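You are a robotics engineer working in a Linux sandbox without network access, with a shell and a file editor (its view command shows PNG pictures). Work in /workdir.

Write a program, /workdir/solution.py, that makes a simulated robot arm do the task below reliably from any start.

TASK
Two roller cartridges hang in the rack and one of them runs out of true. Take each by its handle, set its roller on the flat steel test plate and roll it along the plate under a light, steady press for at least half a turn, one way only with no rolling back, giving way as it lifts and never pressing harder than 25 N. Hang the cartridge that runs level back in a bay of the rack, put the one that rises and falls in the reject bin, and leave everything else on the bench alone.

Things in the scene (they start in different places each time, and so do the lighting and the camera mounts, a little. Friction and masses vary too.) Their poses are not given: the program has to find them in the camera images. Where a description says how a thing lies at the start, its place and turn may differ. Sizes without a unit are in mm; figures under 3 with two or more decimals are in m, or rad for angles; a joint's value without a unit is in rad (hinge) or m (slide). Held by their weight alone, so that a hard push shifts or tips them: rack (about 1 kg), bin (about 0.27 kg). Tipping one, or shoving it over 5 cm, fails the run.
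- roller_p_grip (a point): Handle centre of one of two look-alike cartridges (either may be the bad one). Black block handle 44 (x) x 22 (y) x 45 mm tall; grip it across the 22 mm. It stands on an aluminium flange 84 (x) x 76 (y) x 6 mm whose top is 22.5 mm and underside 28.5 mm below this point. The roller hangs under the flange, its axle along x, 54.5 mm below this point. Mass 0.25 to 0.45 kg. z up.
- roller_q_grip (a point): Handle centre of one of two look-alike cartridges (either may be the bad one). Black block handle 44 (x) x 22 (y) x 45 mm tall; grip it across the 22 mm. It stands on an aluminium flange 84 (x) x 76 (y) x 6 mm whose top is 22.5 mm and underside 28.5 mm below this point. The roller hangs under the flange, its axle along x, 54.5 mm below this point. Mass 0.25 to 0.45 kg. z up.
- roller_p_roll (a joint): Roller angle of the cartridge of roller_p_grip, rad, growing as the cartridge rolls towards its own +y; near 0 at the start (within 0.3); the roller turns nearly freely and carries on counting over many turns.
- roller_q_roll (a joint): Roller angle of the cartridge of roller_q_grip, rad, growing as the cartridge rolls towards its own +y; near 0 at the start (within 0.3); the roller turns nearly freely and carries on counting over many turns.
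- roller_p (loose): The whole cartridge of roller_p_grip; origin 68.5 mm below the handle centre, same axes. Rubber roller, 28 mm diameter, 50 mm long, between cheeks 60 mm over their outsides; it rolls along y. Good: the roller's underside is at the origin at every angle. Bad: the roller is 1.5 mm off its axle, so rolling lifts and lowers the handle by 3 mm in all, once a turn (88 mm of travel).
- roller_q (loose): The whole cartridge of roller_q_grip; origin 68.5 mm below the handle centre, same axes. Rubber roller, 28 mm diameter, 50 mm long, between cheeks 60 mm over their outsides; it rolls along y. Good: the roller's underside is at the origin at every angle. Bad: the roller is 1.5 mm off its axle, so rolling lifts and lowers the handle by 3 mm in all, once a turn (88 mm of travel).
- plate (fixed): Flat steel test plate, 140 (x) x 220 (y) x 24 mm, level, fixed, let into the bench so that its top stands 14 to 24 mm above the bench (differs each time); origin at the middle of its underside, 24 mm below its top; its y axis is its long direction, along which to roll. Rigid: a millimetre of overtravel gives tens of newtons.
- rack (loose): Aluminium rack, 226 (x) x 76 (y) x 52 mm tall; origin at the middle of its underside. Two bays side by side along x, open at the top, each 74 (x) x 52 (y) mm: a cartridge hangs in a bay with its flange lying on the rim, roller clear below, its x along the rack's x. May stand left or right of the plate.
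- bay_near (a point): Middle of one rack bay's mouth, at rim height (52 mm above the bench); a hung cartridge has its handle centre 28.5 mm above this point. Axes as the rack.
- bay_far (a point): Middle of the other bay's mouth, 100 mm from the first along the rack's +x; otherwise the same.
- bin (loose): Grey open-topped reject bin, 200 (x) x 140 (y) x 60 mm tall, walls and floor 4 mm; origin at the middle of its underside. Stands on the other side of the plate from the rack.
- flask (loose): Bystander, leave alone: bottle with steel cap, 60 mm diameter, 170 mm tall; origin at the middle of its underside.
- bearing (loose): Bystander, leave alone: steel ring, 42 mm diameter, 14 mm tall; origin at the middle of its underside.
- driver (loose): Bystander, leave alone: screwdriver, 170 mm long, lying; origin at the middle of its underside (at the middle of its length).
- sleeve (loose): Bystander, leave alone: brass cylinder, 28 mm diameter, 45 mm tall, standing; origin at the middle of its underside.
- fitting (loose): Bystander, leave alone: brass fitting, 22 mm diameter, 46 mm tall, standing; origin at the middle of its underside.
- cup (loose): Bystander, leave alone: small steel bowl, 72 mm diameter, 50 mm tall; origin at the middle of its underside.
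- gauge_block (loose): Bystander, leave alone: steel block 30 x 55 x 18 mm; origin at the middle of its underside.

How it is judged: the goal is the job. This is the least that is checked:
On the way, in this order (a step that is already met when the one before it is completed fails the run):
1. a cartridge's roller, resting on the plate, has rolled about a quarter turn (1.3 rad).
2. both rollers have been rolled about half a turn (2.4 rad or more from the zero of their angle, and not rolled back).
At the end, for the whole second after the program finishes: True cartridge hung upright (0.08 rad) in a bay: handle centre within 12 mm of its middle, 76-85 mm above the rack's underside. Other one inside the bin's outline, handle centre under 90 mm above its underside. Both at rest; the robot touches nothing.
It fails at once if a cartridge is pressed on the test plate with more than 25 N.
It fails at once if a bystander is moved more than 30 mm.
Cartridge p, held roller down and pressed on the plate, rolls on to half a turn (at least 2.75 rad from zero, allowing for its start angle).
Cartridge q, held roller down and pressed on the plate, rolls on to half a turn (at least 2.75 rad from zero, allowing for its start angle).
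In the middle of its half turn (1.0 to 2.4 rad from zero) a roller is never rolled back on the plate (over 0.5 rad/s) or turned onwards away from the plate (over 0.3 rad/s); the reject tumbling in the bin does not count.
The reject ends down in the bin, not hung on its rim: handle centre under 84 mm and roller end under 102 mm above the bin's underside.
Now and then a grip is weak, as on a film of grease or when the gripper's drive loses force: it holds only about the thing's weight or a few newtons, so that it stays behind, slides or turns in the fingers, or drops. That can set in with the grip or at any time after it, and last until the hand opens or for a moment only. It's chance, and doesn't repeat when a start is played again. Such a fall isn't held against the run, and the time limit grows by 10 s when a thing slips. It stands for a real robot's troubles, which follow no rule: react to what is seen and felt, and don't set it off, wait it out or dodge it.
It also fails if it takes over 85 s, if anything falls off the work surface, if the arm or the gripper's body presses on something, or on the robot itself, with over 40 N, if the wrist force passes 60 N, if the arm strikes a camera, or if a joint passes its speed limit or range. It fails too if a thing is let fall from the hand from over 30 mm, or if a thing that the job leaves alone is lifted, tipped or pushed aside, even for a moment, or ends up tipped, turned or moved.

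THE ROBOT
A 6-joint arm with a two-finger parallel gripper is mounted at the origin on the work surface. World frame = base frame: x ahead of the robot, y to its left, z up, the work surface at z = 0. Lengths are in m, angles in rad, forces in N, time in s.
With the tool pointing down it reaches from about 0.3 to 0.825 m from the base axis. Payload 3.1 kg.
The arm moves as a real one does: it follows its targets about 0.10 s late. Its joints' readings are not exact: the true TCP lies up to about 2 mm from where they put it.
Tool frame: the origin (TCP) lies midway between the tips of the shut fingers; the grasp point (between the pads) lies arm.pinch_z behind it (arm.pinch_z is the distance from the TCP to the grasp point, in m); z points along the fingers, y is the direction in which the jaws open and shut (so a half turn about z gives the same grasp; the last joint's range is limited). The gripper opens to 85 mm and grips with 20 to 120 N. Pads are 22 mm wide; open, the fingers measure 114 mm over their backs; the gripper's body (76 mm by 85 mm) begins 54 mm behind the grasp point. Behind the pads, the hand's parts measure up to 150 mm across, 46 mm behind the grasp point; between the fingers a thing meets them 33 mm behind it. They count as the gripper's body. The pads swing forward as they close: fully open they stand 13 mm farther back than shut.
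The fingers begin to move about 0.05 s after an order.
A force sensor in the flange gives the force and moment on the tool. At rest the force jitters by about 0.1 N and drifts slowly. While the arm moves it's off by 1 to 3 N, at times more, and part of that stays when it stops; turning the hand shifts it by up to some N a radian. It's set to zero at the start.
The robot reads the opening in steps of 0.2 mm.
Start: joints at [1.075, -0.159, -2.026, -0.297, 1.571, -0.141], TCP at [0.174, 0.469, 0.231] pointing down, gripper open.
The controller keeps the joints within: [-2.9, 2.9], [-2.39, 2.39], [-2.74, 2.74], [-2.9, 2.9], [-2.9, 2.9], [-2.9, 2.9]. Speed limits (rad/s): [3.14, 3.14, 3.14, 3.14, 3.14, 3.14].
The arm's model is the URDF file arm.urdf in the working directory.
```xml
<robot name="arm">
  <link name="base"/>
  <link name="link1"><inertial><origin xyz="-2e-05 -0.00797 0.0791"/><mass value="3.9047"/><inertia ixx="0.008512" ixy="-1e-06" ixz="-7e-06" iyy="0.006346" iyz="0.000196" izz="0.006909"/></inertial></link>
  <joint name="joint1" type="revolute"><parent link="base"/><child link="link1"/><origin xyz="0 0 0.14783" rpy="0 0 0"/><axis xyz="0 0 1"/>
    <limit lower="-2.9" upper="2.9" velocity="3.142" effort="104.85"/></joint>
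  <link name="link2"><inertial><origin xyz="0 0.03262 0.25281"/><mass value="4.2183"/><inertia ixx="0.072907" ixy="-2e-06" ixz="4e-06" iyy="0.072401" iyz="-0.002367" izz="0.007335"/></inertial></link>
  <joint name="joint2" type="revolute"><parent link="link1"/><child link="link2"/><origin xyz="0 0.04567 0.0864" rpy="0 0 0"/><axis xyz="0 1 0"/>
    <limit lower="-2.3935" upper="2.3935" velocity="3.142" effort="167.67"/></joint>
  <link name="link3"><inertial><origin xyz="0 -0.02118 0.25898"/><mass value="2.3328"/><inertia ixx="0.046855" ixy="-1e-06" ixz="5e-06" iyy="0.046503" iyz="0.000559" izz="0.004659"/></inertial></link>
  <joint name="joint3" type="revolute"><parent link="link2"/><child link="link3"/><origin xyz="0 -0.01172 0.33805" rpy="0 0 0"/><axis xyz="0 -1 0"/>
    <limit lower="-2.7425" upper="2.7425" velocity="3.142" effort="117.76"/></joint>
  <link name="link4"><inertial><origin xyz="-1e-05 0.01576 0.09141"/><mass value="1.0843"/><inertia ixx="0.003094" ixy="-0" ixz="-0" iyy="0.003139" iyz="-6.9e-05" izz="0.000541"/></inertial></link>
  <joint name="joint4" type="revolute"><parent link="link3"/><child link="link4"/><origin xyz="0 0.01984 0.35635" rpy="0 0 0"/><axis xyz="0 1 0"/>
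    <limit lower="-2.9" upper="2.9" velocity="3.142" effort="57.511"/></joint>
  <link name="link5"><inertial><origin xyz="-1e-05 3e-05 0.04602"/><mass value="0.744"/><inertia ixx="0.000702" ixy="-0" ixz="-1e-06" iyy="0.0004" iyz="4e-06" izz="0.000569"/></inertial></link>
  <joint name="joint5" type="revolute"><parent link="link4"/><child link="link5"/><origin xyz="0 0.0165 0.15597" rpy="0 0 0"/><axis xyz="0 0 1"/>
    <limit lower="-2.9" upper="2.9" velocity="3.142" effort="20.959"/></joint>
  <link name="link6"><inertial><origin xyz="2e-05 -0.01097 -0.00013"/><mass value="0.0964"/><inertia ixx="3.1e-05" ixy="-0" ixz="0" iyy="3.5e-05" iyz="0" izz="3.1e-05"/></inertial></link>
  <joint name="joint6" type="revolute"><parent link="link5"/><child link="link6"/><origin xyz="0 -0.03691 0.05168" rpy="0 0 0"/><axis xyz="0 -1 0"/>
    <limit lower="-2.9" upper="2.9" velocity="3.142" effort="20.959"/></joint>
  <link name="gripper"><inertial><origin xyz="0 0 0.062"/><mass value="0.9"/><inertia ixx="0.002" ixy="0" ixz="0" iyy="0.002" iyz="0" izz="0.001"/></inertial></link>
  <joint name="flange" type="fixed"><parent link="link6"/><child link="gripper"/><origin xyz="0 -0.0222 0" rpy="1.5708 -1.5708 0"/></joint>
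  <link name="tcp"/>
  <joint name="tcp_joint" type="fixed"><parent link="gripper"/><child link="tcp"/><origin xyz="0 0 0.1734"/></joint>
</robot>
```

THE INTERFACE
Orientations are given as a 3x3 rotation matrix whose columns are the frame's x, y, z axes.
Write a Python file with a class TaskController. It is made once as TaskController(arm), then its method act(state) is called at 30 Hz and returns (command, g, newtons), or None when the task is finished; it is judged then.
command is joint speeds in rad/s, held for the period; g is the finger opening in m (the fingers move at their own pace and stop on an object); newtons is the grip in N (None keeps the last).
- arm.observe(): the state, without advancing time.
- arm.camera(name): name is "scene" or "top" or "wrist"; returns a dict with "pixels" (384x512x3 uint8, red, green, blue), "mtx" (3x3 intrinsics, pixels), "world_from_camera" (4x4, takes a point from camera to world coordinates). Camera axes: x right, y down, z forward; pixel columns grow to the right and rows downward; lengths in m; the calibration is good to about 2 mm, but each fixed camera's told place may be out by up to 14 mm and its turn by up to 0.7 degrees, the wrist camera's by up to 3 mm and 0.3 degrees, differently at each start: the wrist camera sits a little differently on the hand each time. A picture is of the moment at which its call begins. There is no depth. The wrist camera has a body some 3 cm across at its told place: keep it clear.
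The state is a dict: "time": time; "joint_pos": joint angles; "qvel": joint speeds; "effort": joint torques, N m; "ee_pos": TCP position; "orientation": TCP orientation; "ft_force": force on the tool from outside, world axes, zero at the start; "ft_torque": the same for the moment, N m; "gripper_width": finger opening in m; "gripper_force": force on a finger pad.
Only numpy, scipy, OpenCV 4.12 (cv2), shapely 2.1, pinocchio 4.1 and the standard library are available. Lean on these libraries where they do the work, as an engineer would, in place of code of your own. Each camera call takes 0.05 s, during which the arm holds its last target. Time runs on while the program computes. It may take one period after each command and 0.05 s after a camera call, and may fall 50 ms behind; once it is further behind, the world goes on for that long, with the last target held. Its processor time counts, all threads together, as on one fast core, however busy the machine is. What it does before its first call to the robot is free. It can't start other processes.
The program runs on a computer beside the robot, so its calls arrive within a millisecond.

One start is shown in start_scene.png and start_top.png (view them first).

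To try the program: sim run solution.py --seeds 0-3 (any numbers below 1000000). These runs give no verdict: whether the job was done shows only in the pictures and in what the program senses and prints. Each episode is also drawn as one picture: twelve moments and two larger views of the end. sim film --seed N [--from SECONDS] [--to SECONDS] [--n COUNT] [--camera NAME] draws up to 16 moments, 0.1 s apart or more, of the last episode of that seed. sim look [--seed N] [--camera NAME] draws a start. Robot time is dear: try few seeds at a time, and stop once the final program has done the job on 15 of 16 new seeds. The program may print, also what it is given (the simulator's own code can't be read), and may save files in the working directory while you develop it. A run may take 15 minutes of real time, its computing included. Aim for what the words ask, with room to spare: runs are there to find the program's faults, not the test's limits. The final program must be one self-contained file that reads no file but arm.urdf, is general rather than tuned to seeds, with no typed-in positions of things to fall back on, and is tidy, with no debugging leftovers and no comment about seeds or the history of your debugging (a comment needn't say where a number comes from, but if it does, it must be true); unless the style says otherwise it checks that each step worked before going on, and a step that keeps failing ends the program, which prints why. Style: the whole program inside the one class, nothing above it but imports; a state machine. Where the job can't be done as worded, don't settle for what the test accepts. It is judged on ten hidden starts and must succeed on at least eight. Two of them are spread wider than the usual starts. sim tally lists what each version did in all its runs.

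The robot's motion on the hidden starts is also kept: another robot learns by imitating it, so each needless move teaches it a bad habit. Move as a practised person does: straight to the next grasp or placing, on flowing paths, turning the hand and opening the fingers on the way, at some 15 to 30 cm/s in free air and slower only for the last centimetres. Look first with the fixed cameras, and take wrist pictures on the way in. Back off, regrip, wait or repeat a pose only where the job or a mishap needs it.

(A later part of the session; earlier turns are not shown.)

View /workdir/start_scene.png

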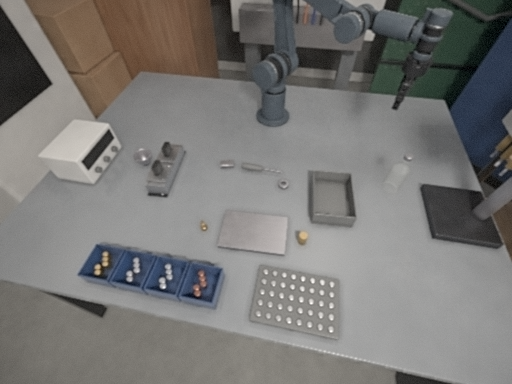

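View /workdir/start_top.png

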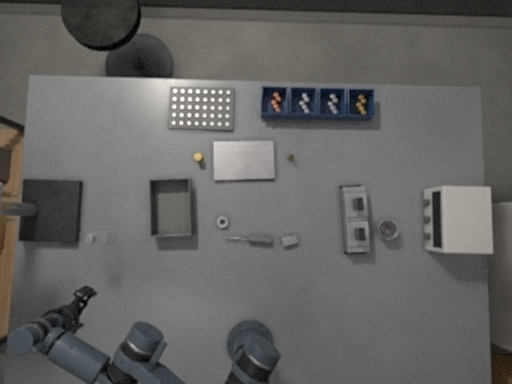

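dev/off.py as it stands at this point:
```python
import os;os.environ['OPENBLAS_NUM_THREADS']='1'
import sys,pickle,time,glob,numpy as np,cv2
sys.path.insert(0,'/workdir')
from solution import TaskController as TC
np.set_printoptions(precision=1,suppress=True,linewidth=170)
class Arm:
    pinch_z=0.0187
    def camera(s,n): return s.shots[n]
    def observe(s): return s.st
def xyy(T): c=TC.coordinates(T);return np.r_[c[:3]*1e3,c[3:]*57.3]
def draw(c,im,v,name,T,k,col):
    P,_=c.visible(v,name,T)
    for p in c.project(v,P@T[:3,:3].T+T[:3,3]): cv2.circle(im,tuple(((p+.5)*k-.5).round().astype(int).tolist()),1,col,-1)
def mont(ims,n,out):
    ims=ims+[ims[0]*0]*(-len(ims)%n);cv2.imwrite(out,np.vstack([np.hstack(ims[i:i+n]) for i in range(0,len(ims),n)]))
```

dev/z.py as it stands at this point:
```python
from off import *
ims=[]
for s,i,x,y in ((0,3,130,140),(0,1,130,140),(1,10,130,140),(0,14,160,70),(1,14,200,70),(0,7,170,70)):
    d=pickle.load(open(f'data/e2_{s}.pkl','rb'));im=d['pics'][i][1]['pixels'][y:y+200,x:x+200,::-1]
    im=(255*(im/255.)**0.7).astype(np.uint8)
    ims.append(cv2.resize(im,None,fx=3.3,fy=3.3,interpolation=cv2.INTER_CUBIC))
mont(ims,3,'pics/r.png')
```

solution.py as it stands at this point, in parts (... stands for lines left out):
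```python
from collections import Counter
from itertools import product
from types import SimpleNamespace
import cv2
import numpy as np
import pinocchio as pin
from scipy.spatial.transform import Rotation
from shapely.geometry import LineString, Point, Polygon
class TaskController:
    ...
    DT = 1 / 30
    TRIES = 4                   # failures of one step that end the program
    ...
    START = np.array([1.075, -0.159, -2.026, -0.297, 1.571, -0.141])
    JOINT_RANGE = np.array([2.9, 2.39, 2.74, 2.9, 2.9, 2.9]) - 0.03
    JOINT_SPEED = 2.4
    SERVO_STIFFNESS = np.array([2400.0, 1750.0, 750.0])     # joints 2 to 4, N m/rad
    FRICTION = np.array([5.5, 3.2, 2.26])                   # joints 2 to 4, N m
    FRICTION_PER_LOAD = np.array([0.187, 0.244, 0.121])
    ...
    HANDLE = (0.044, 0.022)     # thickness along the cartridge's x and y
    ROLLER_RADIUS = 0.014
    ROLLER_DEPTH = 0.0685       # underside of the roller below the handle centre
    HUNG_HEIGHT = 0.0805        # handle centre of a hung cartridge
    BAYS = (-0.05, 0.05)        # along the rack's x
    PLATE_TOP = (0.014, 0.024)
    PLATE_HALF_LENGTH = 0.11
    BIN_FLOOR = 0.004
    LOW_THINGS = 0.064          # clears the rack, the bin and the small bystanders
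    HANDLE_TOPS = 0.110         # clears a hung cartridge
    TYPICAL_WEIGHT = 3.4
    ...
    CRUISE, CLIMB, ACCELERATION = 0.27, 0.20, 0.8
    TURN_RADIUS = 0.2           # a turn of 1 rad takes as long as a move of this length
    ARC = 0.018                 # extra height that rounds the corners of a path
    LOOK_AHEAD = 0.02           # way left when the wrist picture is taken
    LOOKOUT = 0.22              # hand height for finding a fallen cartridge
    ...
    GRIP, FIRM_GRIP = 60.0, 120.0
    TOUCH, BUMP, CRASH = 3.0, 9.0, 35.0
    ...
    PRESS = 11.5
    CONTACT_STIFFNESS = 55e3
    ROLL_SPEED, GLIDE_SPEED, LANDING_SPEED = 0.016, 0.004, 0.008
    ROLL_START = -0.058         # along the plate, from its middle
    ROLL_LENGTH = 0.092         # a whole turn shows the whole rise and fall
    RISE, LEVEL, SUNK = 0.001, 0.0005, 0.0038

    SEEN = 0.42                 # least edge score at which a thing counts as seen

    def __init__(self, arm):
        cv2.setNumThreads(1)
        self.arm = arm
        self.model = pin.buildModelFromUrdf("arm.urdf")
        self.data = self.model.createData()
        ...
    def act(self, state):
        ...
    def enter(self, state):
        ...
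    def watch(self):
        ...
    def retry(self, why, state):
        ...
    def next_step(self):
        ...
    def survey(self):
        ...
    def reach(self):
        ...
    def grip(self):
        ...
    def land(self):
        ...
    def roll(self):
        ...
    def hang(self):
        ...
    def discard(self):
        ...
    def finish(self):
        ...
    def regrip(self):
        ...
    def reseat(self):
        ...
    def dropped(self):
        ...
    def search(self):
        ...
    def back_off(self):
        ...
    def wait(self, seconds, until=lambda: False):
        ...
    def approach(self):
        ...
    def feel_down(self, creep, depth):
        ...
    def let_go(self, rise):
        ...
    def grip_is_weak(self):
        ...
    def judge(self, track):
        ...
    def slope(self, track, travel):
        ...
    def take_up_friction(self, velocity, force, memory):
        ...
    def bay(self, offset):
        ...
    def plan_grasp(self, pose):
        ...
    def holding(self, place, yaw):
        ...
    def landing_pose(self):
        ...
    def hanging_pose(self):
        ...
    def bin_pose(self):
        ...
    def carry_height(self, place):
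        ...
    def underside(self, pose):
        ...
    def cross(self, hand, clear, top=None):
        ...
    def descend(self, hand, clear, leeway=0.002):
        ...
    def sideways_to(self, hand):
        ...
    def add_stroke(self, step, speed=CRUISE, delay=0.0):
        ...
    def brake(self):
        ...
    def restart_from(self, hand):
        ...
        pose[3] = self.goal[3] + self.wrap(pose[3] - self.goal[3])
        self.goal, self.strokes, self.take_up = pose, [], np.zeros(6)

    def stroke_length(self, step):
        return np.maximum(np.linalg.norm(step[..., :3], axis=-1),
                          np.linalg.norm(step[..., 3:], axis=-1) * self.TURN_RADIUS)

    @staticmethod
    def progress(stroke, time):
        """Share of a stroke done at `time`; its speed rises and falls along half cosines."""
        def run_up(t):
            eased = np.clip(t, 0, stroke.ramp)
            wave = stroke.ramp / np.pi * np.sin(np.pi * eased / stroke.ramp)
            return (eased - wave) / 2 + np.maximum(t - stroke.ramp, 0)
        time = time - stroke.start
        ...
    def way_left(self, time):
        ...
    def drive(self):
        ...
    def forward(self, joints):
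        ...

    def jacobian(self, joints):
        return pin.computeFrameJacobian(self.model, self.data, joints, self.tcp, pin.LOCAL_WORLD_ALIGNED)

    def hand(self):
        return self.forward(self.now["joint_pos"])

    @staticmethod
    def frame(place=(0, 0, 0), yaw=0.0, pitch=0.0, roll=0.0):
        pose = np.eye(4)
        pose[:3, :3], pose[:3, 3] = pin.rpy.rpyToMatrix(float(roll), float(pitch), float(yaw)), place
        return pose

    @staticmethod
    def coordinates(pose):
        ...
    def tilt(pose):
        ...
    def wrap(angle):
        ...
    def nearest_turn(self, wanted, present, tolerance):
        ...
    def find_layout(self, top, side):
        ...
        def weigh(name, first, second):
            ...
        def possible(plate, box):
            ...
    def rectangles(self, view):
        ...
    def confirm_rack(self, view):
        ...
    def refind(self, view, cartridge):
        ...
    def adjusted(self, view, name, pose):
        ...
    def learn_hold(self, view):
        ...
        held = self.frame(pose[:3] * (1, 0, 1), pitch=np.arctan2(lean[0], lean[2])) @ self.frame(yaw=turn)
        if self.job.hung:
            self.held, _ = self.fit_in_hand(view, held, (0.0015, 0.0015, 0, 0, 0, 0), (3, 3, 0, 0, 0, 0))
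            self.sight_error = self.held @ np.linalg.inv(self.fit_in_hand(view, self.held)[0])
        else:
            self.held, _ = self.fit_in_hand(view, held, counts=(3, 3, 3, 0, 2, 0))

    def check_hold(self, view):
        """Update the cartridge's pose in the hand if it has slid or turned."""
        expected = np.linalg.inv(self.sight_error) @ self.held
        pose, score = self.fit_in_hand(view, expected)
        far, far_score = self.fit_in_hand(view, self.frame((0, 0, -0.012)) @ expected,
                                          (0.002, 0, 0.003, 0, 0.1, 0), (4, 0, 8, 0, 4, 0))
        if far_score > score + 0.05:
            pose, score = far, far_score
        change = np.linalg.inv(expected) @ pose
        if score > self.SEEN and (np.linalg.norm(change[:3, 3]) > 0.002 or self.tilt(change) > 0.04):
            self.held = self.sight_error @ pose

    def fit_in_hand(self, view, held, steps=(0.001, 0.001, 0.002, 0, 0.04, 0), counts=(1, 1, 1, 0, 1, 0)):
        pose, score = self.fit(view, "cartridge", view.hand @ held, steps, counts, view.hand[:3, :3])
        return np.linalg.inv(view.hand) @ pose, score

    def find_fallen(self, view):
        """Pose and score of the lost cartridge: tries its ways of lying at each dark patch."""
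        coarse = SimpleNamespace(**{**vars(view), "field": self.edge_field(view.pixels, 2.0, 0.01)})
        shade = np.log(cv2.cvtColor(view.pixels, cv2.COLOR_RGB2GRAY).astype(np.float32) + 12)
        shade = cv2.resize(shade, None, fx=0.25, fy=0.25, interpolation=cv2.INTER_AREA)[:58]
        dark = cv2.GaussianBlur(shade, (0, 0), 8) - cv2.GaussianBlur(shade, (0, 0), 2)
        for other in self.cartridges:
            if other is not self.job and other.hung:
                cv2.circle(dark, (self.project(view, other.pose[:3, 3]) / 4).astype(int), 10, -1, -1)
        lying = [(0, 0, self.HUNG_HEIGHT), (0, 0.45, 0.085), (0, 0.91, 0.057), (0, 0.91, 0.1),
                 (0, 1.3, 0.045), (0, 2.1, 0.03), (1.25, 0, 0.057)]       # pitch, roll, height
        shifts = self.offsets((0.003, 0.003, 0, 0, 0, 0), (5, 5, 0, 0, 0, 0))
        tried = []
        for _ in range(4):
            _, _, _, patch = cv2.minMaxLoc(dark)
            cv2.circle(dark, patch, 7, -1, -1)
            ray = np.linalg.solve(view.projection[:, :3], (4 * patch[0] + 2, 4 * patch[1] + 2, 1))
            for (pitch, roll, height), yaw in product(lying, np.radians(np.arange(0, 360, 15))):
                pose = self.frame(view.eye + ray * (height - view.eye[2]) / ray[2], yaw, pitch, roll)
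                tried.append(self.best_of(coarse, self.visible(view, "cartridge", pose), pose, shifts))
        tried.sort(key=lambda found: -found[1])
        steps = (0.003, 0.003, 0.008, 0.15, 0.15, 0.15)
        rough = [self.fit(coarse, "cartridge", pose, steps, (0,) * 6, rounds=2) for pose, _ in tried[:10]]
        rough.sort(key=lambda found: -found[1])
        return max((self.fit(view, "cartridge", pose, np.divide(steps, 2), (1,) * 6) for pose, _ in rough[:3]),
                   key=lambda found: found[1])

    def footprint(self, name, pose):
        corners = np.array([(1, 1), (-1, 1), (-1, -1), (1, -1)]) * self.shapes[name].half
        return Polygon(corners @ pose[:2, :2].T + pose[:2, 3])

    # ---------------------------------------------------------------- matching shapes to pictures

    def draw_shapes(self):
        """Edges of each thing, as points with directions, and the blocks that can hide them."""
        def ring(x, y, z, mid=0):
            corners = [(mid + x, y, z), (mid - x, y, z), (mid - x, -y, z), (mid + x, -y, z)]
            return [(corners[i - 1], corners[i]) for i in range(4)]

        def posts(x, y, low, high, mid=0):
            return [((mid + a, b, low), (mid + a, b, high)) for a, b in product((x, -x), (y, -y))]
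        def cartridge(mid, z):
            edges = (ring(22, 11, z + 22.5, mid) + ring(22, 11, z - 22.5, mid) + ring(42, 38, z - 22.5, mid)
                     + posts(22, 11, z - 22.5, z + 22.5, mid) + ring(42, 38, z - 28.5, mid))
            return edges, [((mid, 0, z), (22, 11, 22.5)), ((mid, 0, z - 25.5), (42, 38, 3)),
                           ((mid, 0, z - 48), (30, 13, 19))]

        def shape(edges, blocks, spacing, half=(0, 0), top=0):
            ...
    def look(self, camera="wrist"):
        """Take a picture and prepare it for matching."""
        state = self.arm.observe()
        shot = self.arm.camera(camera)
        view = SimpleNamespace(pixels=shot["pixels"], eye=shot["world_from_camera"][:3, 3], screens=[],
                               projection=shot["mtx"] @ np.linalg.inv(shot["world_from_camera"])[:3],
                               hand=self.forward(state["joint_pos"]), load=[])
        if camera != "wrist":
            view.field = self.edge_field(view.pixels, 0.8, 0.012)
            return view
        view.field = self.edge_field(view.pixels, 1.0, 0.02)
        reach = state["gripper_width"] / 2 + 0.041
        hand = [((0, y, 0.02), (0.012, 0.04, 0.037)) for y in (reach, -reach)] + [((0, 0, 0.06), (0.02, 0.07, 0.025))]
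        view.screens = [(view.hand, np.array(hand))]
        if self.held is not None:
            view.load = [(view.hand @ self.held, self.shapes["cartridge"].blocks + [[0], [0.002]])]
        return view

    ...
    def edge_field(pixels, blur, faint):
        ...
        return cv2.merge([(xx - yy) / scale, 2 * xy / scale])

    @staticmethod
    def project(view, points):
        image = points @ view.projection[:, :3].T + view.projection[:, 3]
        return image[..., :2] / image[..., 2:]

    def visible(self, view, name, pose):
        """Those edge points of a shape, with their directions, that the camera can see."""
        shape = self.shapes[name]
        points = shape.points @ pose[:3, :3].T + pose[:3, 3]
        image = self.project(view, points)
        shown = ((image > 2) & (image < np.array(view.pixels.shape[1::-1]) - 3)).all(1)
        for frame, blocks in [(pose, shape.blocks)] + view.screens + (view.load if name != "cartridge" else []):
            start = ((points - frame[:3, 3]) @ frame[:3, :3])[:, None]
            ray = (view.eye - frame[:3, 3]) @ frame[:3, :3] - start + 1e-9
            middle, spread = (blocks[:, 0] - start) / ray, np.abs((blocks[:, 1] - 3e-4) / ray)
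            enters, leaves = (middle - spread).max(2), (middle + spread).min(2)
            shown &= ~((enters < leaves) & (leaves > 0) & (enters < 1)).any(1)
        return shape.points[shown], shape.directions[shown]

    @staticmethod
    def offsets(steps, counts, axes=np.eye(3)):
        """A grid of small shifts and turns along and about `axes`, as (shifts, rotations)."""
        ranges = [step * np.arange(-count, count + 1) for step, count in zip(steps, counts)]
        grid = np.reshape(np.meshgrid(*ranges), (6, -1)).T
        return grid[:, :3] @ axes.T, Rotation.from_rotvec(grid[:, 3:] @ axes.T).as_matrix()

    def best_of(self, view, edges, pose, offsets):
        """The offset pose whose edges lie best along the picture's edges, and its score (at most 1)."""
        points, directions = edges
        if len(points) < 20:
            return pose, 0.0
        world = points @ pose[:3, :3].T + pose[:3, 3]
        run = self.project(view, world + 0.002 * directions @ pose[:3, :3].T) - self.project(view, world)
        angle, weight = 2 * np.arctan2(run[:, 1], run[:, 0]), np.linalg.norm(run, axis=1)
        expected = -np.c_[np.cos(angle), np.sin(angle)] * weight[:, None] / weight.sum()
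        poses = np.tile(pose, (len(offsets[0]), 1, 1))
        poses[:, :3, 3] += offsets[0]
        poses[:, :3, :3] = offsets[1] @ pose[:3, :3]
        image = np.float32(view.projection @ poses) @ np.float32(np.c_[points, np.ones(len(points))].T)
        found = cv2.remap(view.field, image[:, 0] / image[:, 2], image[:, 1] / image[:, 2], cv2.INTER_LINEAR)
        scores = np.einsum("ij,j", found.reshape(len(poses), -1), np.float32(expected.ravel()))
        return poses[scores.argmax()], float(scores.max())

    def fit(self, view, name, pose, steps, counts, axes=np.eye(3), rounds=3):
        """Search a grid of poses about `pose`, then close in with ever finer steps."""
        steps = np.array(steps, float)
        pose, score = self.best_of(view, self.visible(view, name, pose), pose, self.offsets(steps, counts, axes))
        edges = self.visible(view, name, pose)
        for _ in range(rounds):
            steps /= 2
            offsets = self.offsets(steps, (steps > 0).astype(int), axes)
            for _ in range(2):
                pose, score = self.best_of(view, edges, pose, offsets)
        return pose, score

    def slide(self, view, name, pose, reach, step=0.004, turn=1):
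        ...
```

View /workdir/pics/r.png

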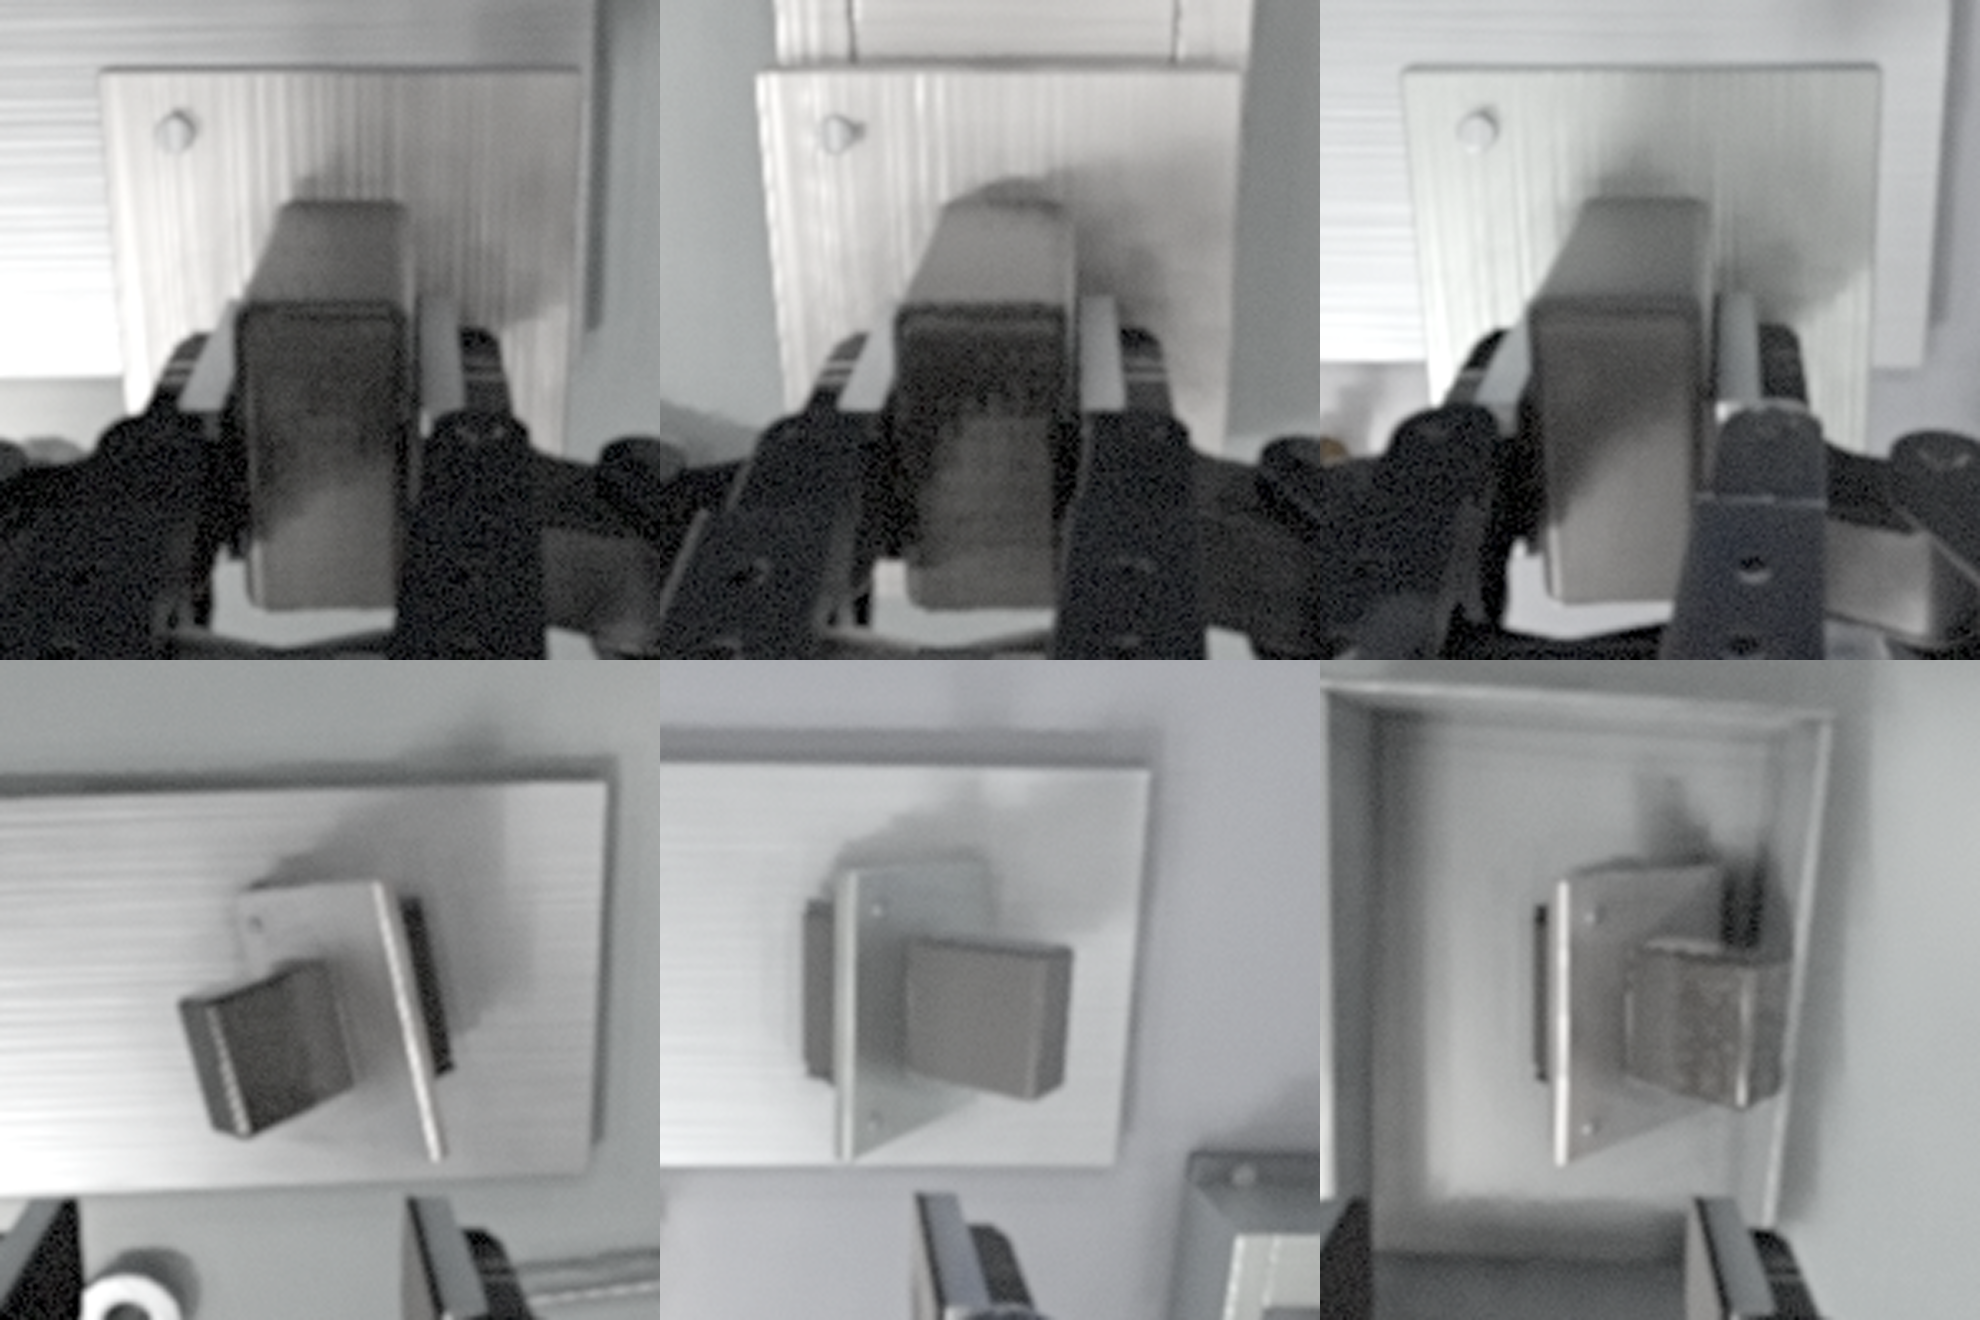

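```bash
cd /workdir; python3 - <<'E'
s=open('solution.py').read()
s=s.replace("""            edges = (ring(22, 11, z + 22.5, mid) + ring(22, 11, z - 22.5, mid) + ring(42, 38, z - 22.5, mid)
                     + posts(22, 11, z - 22.5, z + 22.5, mid) + ring(42, 38, z - 28.5, mid))
            return edges, [((mid, 0, z), (22, 11, 22.5)), ((mid, 0, z - 25.5), (42, 38, 3)),
                           ((mid, 0, z - 48), (30, 13, 19))]
""","""            x, y = 21.4, 10.4               # the handle's rounded edges look a little inset
            edges = (ring(x, y, z + 22, mid) + ring(x, y, z - 22.5, mid) + posts(x, y, z - 22.5, z + 22, mid)
                     + ring(41.7, 37.7, z - 22.5, mid) + ring(41.7, 37.7, z - 28.5, mid))
            return edges, [((mid, 0, z - 0.25), (x, y, 22.25)), ((mid, 0, z - 25.5), (41.7, 37.7, 3)),
                           ((mid, 0, z - 48), (30, 13, 19))]
""")
s=s.replace("""        reach = state["gripper_width"] / 2 + 0.041
        hand = [((0, y, 0.02), (0.012, 0.04, 0.037)) for y in (reach, -reach)] + [((0, 0, 0.06), (0.02, 0.07, 0.025))]
        view.screens = [(view.hand, np.array(hand))]
""","""        reach = state["gripper_width"] / 2 + 0.04
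        fingers = [((0, y, 0.02), (0.011, 0.04, 0.037)) for y in (reach, -reach)]
        view.screens = [(view.hand, np.array(fingers + [((0, 0, 0.08), (0.021, 0.07, 0.007))]))]
""")
open('solution.py','w').write(s)
E
cat > dev/z.py <<'E'
from off import *
from types import SimpleNamespace as NS
ims=[]
for blur,faint in ((1,.02),(1,.05),(1,.12),(1.5,.05)):
  print(blur,faint)
  for s in (0,1):
    a=Arm();c=TC(a);d=pickle.load(open(f'data/e2_{s}.pkl','rb'));P=d['pics']
    def view(i):
        a.st,shot=P[i];a.shots={'wrist':shot};v=c.look();v.field=c.edge_field(v.pixels,blur,faint);return v
    for k,(i0,rest) in enumerate(((1,(2,3,4,5,6)),(8,(9,10,11,12)))):
        if s==1 and k==0: continue
        c.held=None;c.job=NS(pose=d['poses']['C'][k],hung=True)
        v=view(i0);c.learn_hold(v);print(' ',s,k,'held',xyy(c.held),'err',xyy(c.sight_error));out=''
        for i in rest:
            v=view(i);ex=np.linalg.inv(c.sight_error)@c.held
            p,sc=c.fit_in_hand(v,ex);far,fs=c.fit_in_hand(v,c.frame((0,0,-0.024))@ex,(0.002,0,0.002,0,0.1,0),(4,0,6,0,4,0))
            out+=' %s %.2f/%.2f'%((xyy(c.sight_error@p)-xyy(c.held))[[0,2,4]],sc,fs)
            im=cv2.resize(v.pixels[:,:,::-1],None,fx=2,fy=2);draw(c,im,v,'cartridge',v.hand@p,2,(0,0,255))
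            if i in (3,10,6) and faint==.12: ims.append(im[280:700,260:680])
        print('    ',out)
mont(ims,4,'pics/r.png')
E
python3 dev/z.py
```

View /workdir/pics/r.png

```text
1 0.02
  0 0 held [-0.8 -1.5 -0.1  0.   0.   0. ] err [-0.3  0.3  0.3  0.  -1.4  0. ]
      [-0.7 -2.3  0. ] 0.67/0.58 [-0.8 -2.   0. ] 0.63/0.40 [-0.8 -1.3 -0.6] 0.65/0.42 [-0.9 -2.  -0.6] 0.63/0.51 [-1.1 -0.8 -4. ] 0.72/0.49
  0 1 held [-0.7 -0.  -0.2  0.   0.1 -0. ] err [ 0.3  1.3  2.3  0.  -1.1  0. ]
      [-0.4 -0.5 -0. ] 0.68/0.53 [-0.2 -0.   0.6] 0.60/0.40 [-0.2  1.7 -0.3] 0.65/0.45 [-0.   0.7  0.6] 0.66/0.43
  1 1 held [-0.8  2.1 -0.3  0.   0.1  0. ] err [-0.1 -0.1  0.5  0.  -0.9  0. ]
      [-0.2 -0.5 -0.3] 0.59/0.45 [ 0.6  4.  -1.7] 0.59/0.40 [-0.9 -1.5 -0.3] 0.59/0.44 [-0.5 -0.5  0.3] 0.59/0.45
1 0.05
  0 0 held [-0.8 -0.6 -0.1  0.   0.   0. ] err [-0.5  0.1 -1.   0.  -1.1  0. ]
      [-0.   0.   0.3] 0.49/0.42 [-1.1 -3.3  0.3] 0.50/0.37 [-1.1 -2.8 -0.3] 0.52/0.31 [0.2 0.5 1.7] 0.48/0.30 [-1.3 -2.  -3.7] 0.58/0.45
  0 1 held [-1.4 -0.6 -0.2  0.   0.1 -0. ] err [-0.4  0.6  2.3  0.  -1.1  0. ]
      [-0. -0. -0.] 0.54/0.41 [-0.1  0.2  0.6] 0.46/0.29 [-0.2  1.7 -0.3] 0.50/0.33 [0.2 1.5 0.9] 0.52/0.33
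  1 1 held [-0.8  2.1 -0.3  0.   0.1  0. ] err [-0.3 -0.1  0.3  0.  -1.1  0. ]
      [ 0. -0.  0.] 0.44/0.30 [ 0.3  3.5 -2.3] 0.43/0.29 [-1.  -1.8 -0.6] 0.43/0.32 [-0.4 -0.5  0. ] 0.43/0.33
1 0.12
  0 0 held [-0.8 -0.6 -0.1  0.   0.   0. ] err [-0.5  0.1 -1.   0.  -1.1  0. ]
      [-0.6 -2.5  0. ] 0.36/0.26 [-1.1 -3.3  0.3] 0.34/0.25 [-1.1 -2.8 -0.3] 0.35/0.21 [0.2 0.5 1.7] 0.32/0.23 [-1.3 -2.  -3.7] 0.41/0.32
  0 1 held [-0.9 -0.6 -0.2  0.   0.1 -0. ] err [-0.7  0.3 -1.7  0.  -1.4  0. ]
      [0.5 1.  1.1] 0.36/0.28 [-0.9 -3.8  0.3] 0.32/0.20 [-0.6 -2.3  0.6] 0.34/0.20 [-0.9 -3.5  0.3] 0.35/0.24
  1 1 held [-0.8  2.1 -0.3  0.   0.1  0. ] err [-0.4  0.   0.   0.  -1.4  0. ]
      [0.2 0.8 0.6] 0.28/0.19 [ 0.2  3.3 -2.6] 0.27/0.15 [-0.8 -1.8 -0.6] 0.27/0.19 [-0.5 -0.8 -0.3] 0.28/0.19
1.5 0.05
  0 0 held [-0.8 -0.7 -0.1  0.   0.   0. ] err [-0.1  0.3  0.3  0.  -0.9  0. ]
      [-0.1 -0.5  0.3] 0.48/0.39 [-1.  -2.5  1.1] 0.44/0.27 [-1.2 -2.5 -0.9] 0.49/0.28 [-1.6 -1.3 -2.6] 0.47/0.28 [-1.5 -1.5 -2.9] 0.53/0.30
  0 1 held [-0.7 -0.9 -0.2  0.   0.1 -0. ] err [ 0.1 -0.2  0.8  0.  -0.6  0. ]
      [0.1 0.3 0.6] 0.49/0.39 [-0.4 -1.   1.4] 0.43/0.26 [-0.2 -0.8  1.1] 0.47/0.29 [-0.5 -1.5  0.9] 0.48/0.31
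  1 1 held [-0.8  2.2 -0.3  0.   0.1  0. ] err [-0.3  0.1  0.3  0.  -1.1  0. ]
      [-0.1 -0.3 -0.3] 0.40/0.29 [ 1.  -0.5 -1.7] 0.36/0.25 [-0.8 -1.8 -0.3] 0.38/0.27 [-0.9 -3.   0. ] 0.38/0.28
```

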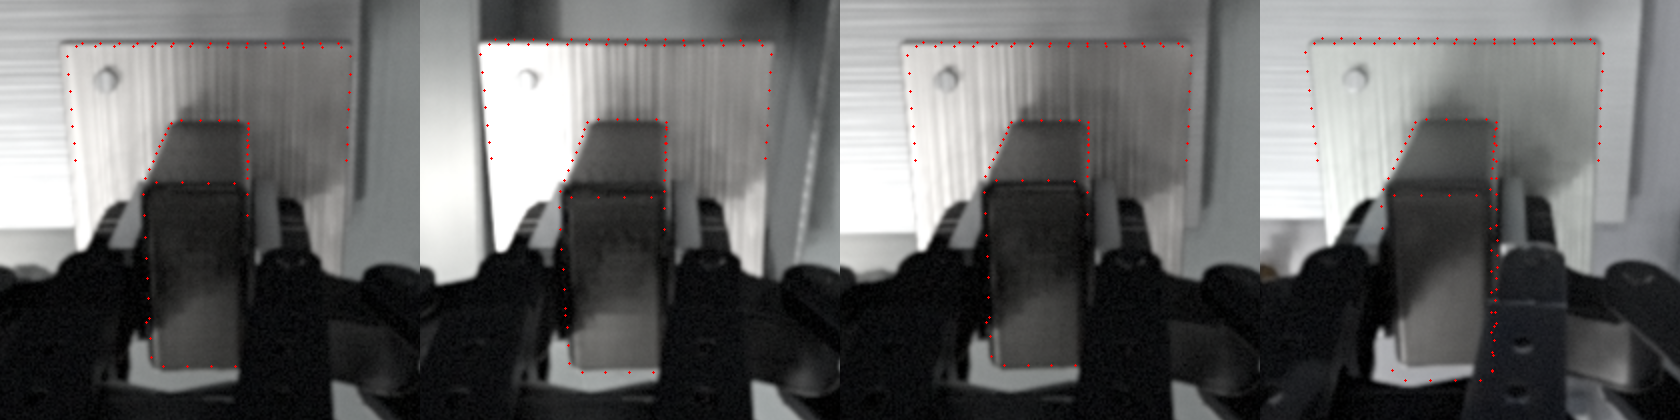

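```bash
cd /workdir; cat > dev/z.py <<'E'
from off import *
from types import SimpleNamespace as NS
ims=[]
for blur,faint,sm,W in ((1,.02,0,3),(1,.02,1.5,0),(1,.02,1.5,3),(1,.04,1.5,3),(0.8,.04,2.2,3)):
  print(blur,faint,sm,W)
  for s in (0,1):
    a=Arm();c=TC(a);d=pickle.load(open(f'data/e2_{s}.pkl','rb'));P=d['pics']
    sh=c.shapes['cartridge'];sh.directions=sh.directions*(1+W*np.abs(sh.directions[:,1:2]))
    def view(i):
        a.st,shot=P[i];a.shots={'wrist':shot};v=c.look();v.field=c.edge_field(v.pixels,blur,faint)
        if sm: v.field=cv2.GaussianBlur(v.field,(0,0),sm)
        return v
    for k,(i0,rest) in enumerate(((1,(2,3,4,5,6)),(8,(9,10,11,12)))):
        if s==1 and k==0: continue
        c.held=None;c.job=NS(pose=d['poses']['C'][k],hung=True)
        v=view(i0);c.learn_hold(v);print(' ',s,k,'held',xyy(c.held),'err',xyy(c.sight_error));out=''
        for i in rest:
            v=view(i);ex=np.linalg.inv(c.sight_error)@c.held
            S=lambda T:c.best_of(v,c.visible(v,'cartridge',v.hand@T),v.hand@T,c.offsets((0,)*6,(0,)*6))[1]
            p,sc=c.fit_in_hand(v,ex,(0.001,0,0.002,0,0.04,0),(1,0,1,0,1,0));far,fs=c.fit_in_hand(v,c.frame((0,0,-0.024))@ex,(0.002,0,0.002,0,0.1,0),(4,0,6,0,4,0))
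            out+=' %s %.2f/%.2f/%.2f/%.2f'%((xyy(c.sight_error@p)-xyy(c.held))[[0,2,4]],sc,S(ex),S(c.frame((0,0,0.003))@ex),fs)
        print('    ',out)
E
python3 dev/z.py
```

```text
1 0.02 0 3
  0 0 held [-0.8 -1.3 -0.1  0.   0.   0. ] err [0.4 0.  1.8 0.  0.  0. ]
      [0.3 0.3 1.4] 0.72/0.69/0.61/0.60 [-0.1  0.   1.4] 0.68/0.57/0.51/0.49 [-0.1  0.3  1.1] 0.71/0.58/0.54/0.49 [-0.4 -0.5  0.9] 0.67/0.59/0.53/0.53 [-0.   0.5  1.1] 0.71/0.67/0.66/0.51
  0 1 held [-0.3 -0.8 -0.2  0.   0.1 -0. ] err [ 0.6  1.   2.   0.  -1.1  0. ]
      [0.1 0.3 0.3] 0.71/0.71/0.50/0.62 [-0.2 -0.   0.9] 0.62/0.58/0.49/0.43 [0.2 1.3 1.1] 0.65/0.60/0.54/0.45 [-0.   0.7  0.9] 0.67/0.60/0.57/0.48
  1 1 held [-0.8  2.1 -0.3  0.   0.1  0. ] err [-0.4 -0.   0.3  0.  -1.4  0. ]
      [-0.2 -1.3  0.3] 0.62/0.61/0.51/0.46 [-0.5 -1.3  1.1] 0.58/0.54/0.51/0.34 [-0.2 -0.5  0.9] 0.62/0.54/0.54/0.47 [0.4 0.8 1.7] 0.63/0.59/0.51/0.47
1 0.02 1.5 0
  0 0 held [-0.6 -1.1 -0.1  0.   0.   0. ] err [ 0.1  0.2  0.8  0.  -0.9  0. ]
      [ 0.  -0.2  0.3] 0.55/0.55/0.50/0.47 [-0.  -0.   0.3] 0.53/0.53/0.49/0.42 [-0.5 -0.5  0.3] 0.53/0.52/0.48/0.42 [-0.5 -1.   0.3] 0.52/0.51/0.49/0.43 [ 0.2  3.5 -1.4] 0.58/0.56/0.56/0.45
  0 1 held [-0.5 -0.8 -0.2  0.   0.1 -0. ] err [ 0.3  0.4  1.5  0.  -0.9  0. ]
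      [0.1 0.  0.6] 0.54/0.54/0.47/0.43 [0.2 0.5 0.6] 0.50/0.50/0.44/0.31 [0.4 1.3 0.9] 0.51/0.51/0.46/0.34 [-0.   0.2  0.9] 0.53/0.53/0.49/0.33
  1 1 held [-0.7  2.2 -0.3  0.   0.1  0. ] err [-0.1 -0.1  0.3  0.  -1.4  0. ]
      [-0.1 -0.8 -0.3] 0.51/0.50/0.45/0.36 [ 0.1 -1.  -0.9] 0.49/0.48/0.45/0.42 [-0.3 -1.3 -0.6] 0.48/0.47/0.44/0.34 [-0.2 -1.  -0.3] 0.49/0.49/0.42/0.37
1 0.02 1.5 3
  0 0 held [-0.4 -1.1 -0.1  0.   0.   0. ] err [ 0.2  0.1  0.5  0.  -0.9  0. ]
      [ 0.  -0.2  0.3] 0.62/0.62/0.53/0.51 [0.1 0.  0.6] 0.57/0.56/0.49/0.38 [-0.2 -0.3  0.9] 0.55/0.54/0.49/0.38 [-0.1 -0.3  0.6] 0.54/0.53/0.49/0.39 [0.1 0.5 0. ] 0.63/0.63/0.58/0.44
  0 1 held [-0.1 -0.9 -0.2  0.   0.1 -0. ] err [ 0.7  0.1  1.5  0.  -0.9  0. ]
      [0.2 0.5 0.6] 0.60/0.60/0.48/0.53 [0.2 0.5 0.6] 0.52/0.52/0.43/0.35 [0.5 1.5 1.1] 0.54/0.53/0.46/0.38 [0.1 0.8 1.1] 0.55/0.54/0.49/0.40
  1 1 held [-0.5  1.9 -0.3  0.   0.1  0. ] err [-0.  -0.1  0.3  0.  -1.7  0. ]
      [ 0.  -0.5 -0.3] 0.53/0.53/0.44/0.33 [ 0.5  0.  -0.6] 0.52/0.51/0.44/0.29 [-0.2 -1.  -0.3] 0.50/0.50/0.44/0.29 [ 0.  -0.5  0. ] 0.52/0.52/0.44/0.30
1 0.04 1.5 3
  0 0 held [-0.4 -1.1 -0.1  0.   0.   0. ] err [ 0.4 -0.   0.8  0.  -0.9  0. ]
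      [0.1 0.  0.3] 0.53/0.53/0.44/0.43 [0.2 0.3 0.6] 0.47/0.47/0.40/0.31 [-0.1 -0.   0.9] 0.47/0.46/0.40/0.32 [-0.   0.2  0.9] 0.44/0.44/0.40/0.32 [0.4 1.  0.3] 0.54/0.54/0.48/0.38
  0 1 held [-0.1 -0.9 -0.2  0.   0.1 -0. ] err [ 0.7  0.1  1.5  0.  -0.9  0. ]
      [0.2 0.5 0.6] 0.52/0.52/0.40/0.45 [0.2 0.5 0.6] 0.43/0.42/0.34/0.28 [0.4 1.  0.9] 0.45/0.44/0.37/0.30 [0.1 0.8 1.1] 0.45/0.44/0.40/0.32
  1 1 held [-0.5  1.9 -0.3  0.   0.1  0. ] err [-0.  -0.1  0.5  0.  -1.7  0. ]
      [ 0.  -0.2 -0.3] 0.43/0.42/0.35/0.25 [ 0.6  0.3 -0.3] 0.41/0.40/0.35/0.22 [-0.2 -0.8 -0.3] 0.40/0.40/0.36/0.23 [ 0.  -0.2  0. ] 0.41/0.41/0.36/0.24
0.8 0.04 2.2 3
  0 0 held [-0.2 -1.1 -0.1  0.   0.   0. ] err [-0.  -0.   0.   0.  -0.3  0. ]
      [-0.4 -0.3  0.6] 0.46/0.45/0.42/0.40 [-0.   0.5  1.1] 0.42/0.41/0.39/0.29 [-0.2 -0.   1.1] 0.39/0.36/0.36/0.25 [-0.5 -0.5  0.6] 0.38/0.35/0.36/0.26 [-0.3  0.2  0.6] 0.47/0.46/0.47/0.39
  0 1 held [ 0.1 -0.9 -0.2  0.   0.1 -0. ] err [ 0.4  0.   0.8  0.  -0.6  0. ]
      [-0.1 -0.   0.9] 0.44/0.43/0.38/0.38 [0.2 1.  0.9] 0.39/0.39/0.35/0.25 [-0.3  0.2  0.9] 0.38/0.36/0.34/0.25 [-0.3  0.5  0.9] 0.39/0.37/0.37/0.26
  1 1 held [-0.3  1.9 -0.3  0.   0.1  0. ] err [-0.1  0.   0.   0.  -1.4  0. ]
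      [ 0.1 -0.2  0. ] 0.38/0.37/0.33/0.27 [ 0.  -0.7 -0.6] 0.39/0.38/0.35/0.22 [-0.2 -0.8  0. ] 0.36/0.36/0.34/0.21 [-0.1 -0.3  0.3] 0.36/0.36/0.34/0.22
```

```bash
cd /workdir; python3 - <<'E'
s=open('solution.py').read()
def rep(a,b):
    global s
    assert s.count(a)==1,(a,s.count(a));s=s.replace(a,b)
rep("""    SEEN = 0.42 ""","""    SEEN = 0.36 """)
rep("""        view.field = self.edge_field(view.pixels, 1.0, 0.02)
""","""        view.field = cv2.GaussianBlur(self.edge_field(view.pixels, 1.0, 0.02), (0, 0), 1.3)
""")
rep("""hand=self.forward(state["joint_pos"]), load=[])""","""hand=self.forward(state["joint_pos"]), load=[], stress=np.zeros(3), whole=False)""")
a=s.index("    def check_hold");b=s.index("    def footprint")
s=s[:a]+'''    def check_hold(self, view):
        """Update the cartridge's pose in the hand if it has slid or turned."""
        expected = np.linalg.inv(self.sight_error) @ self.held
        _, unmoved = self.fit_in_hand(view, expected, (0,) * 6, (0,) * 6)
        near = self.fit_in_hand(view, expected)
        far = self.fit_in_hand(view, self.frame((0, 0, -0.012)) @ expected,
                               (0.002, 0, 0.003, 0, 0.1, 0), (4, 0, 8, 0, 4, 0))
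        pose, score = far if far[1] > near[1] + 0.02 else near
        if score > max(self.SEEN, unmoved + 0.03):
            self.held = self.sight_error @ pose

    def fit_in_hand(self, view, held, steps=(0.001, 0, 0.002, 0, 0.04, 0), counts=(1, 0, 1, 0, 1, 0)):
        """Fit the gripped cartridge, mostly by the edges that cross the jaws, as these show a slip."""
        view = SimpleNamespace(**{**vars(view), "stress": 3 * view.hand[:3, 1]})
        pose, score = self.fit(view, "cartridge", view.hand @ held, steps, counts, view.hand[:3, :3])
        return np.linalg.inv(view.hand) @ pose, score

    def find_fallen(self, view):
        """Pose and score of the lost cartridge: tries its ways of lying at each dark patch."""
        view.whole = True
        coarse = SimpleNamespace(**{**vars(view), "field": cv2.GaussianBlur(view.field, (0, 0), 1.8)})
        lying = [(0, 0, self.HUNG_HEIGHT), (0, 0.45, 0.085), (0, 0.91, 0.057), (0, 0.91, 0.1),
                 (0, 1.3, 0.045), (0, 2.1, 0.03), (1.25, 0, 0.057)]       # pitch, roll, height
        shifts = self.offsets((0.003, 0.003, 0, 0, 0, 0), (5, 5, 0, 0, 0, 0))
        tried = []
        for ray, (pitch, roll, height) in product(self.dark_patches(view), lying):
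            for yaw in np.radians(np.arange(0, 360, 15)):
                pose = self.frame(view.eye + ray * (height - view.eye[2]) / ray[2], yaw, pitch, roll)
                tried.append(self.best_of(coarse, self.visible(view, "cartridge", pose), pose, shifts))
        steps = np.array([0.003, 0.003, 0.008, 0.15, 0.15, 0.15])
        tried.sort(key=lambda found: -found[1])
        rough = [self.fit(coarse, "cartridge", pose, steps, (0,) * 6, rounds=2) for pose, _ in tried[:12]]
        rough.sort(key=lambda found: -found[1])
        fine = [self.fit(view, "cartridge", pose, steps / 2, (1,) * 6) for pose, _ in rough[:3]]
        return max(fine, key=lambda found: found[1])

    def dark_patches(self, view):
        """Rays to the patches beyond the fingertips that look most like a handle."""
        shade = np.log(cv2.cvtColor(view.pixels, cv2.COLOR_RGB2GRAY).astype(np.float32) + 12)
        fingertips = self.project(view, (view.hand @ (0.011, 0, -self.tip, 1))[:3])[1]
        shade = cv2.resize(shade[:int(fingertips) // 4 * 4], None, fx=0.25, fy=0.25, interpolation=cv2.INTER_AREA)
        dark = cv2.GaussianBlur(shade, (0, 0), 8) - cv2.GaussianBlur(shade, (0, 0), 2)
        for other in self.cartridges:
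            if other is not self.job and other.hung:
                cv2.circle(dark, (self.project(view, other.pose[:3, 3]) / 4).astype(int), 8, -1, -1)
        dark[:3] = dark[:, :6] = dark[:, -6:] = -1
        for _ in range(5):
            _, _, _, (i, j) = cv2.minMaxLoc(dark)
            cv2.circle(dark, (i, j), 6, -1, -1)
            yield np.linalg.solve(view.projection[:, :3], (4 * i + 2, 4 * j + 2, 1))

'''+s[b:]
a=s.index("    def visible");b=s.index("    @staticmethod\n    def offsets")
s=s[:a]+'''    @staticmethod
    def hidden(view, points, frame, blocks):
        """Which points lie behind one of the blocks, given as (middle, half size) in `frame`."""
        start = ((points - frame[:3, 3]) @ frame[:3, :3])[:, None]
        ray = (view.eye - frame[:3, 3]) @ frame[:3, :3] - start + 1e-9
        middle, spread = (blocks[:, 0] - start) / ray, np.abs((blocks[:, 1] - 3e-4) / ray)
        enters, leaves = (middle - spread).max(2), (middle + spread).min(2)
        return ((enters < leaves) & (leaves > 0) & (enters < 1)).any(1)

    def visible(self, view, name, pose):
        """Those edge points of a shape that the camera can see, and the field expected at each."""
        shape = self.shapes[name]
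        points = shape.points @ pose[:3, :3].T + pose[:3, 3]
        directions = shape.directions @ pose[:3, :3].T
        image = self.project(view, points)
        facing = ~self.hidden(view, points, pose, shape.blocks)
        shown = facing & ((image > 2) & (image < np.array(view.pixels.shape[1::-1]) - 3)).all(1)
        for screen in view.screens + (view.load if name != "cartridge" else []):
            shown &= ~self.hidden(view, points, *screen)
        run = self.project(view, points + 0.002 * directions) - image
        weight = np.linalg.norm(run, axis=1) * (1 + np.abs(directions @ view.stress))
        weight /= weight[facing if view.whole else shown].sum() + 1e-9
        angle = 2 * np.arctan2(run[:, 1], run[:, 0])
        return shape.points[shown], -(np.c_[np.cos(angle), np.sin(angle)] * weight[:, None])[shown]

'''+s[b:]
rep("""        points, directions = edges
""","""        points, expected = edges
""")
rep("""        world = points @ pose[:3, :3].T + pose[:3, 3]
        run = self.project(view, world + 0.002 * directions @ pose[:3, :3].T) - self.project(view, world)
        angle, weight = 2 * np.arctan2(run[:, 1], run[:, 0]), np.linalg.norm(run, axis=1)
        expected = -np.c_[np.cos(angle), np.sin(angle)] * weight[:, None] / weight.sum()
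""","")
rep("""    def best_of(self, view, edges, pose, offsets):""","""    @staticmethod
    def best_of(view, edges, pose, offsets):""")
rep("""        edges = self.visible(view, name, pose)
        for _ in range(rounds):
            steps /= 2
""","""        for _ in range(rounds):
            steps /= 2
            edges = self.visible(view, name, pose)
""")
open('solution.py','w').write(s)
E
cat > dev/z.py <<'E'
from off import *
ims=[]
for s in (0,1):
    a=Arm();c=TC(a);d=pickle.load(open(f'data/e2_{s}.pkl','rb'));P=d['pics']
    for i in (7,14):
        a.st,shot=P[i];a.shots={'wrist':shot}
        t=time.process_time();v=c.look();T,sc=c.find_fallen(v);print('fallen',xyy(T),round(sc,2),'under',c.underside(T)*1e3,round(time.process_time()-t,2))
        im=v.pixels[:,:,::-1].copy();draw(c,im,v,'cartridge',T,1,(0,0,255));ims.append(im)
mont(ims,4,'pics/r.png')
E
python3 dev/z.py
```

View /workdir/pics/r.png

```text
fallen [558.2 332.8  11.   -6.9  -7.5 122.9] 0.46 under -13.397238786333563 0.61
fallen [492.2  83.3  53.  173.   -0.5  47.9] 0.62 under 2.2321254196440155 0.67
fallen [651.9 254.3  16.  178.7   6.5 119.5] 0.41 under -10.013027100647884 0.78
fallen [656.6 -91.3  33.   -1.5   4.7  88.5] 0.55 under -8.548661273734472 0.78
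```

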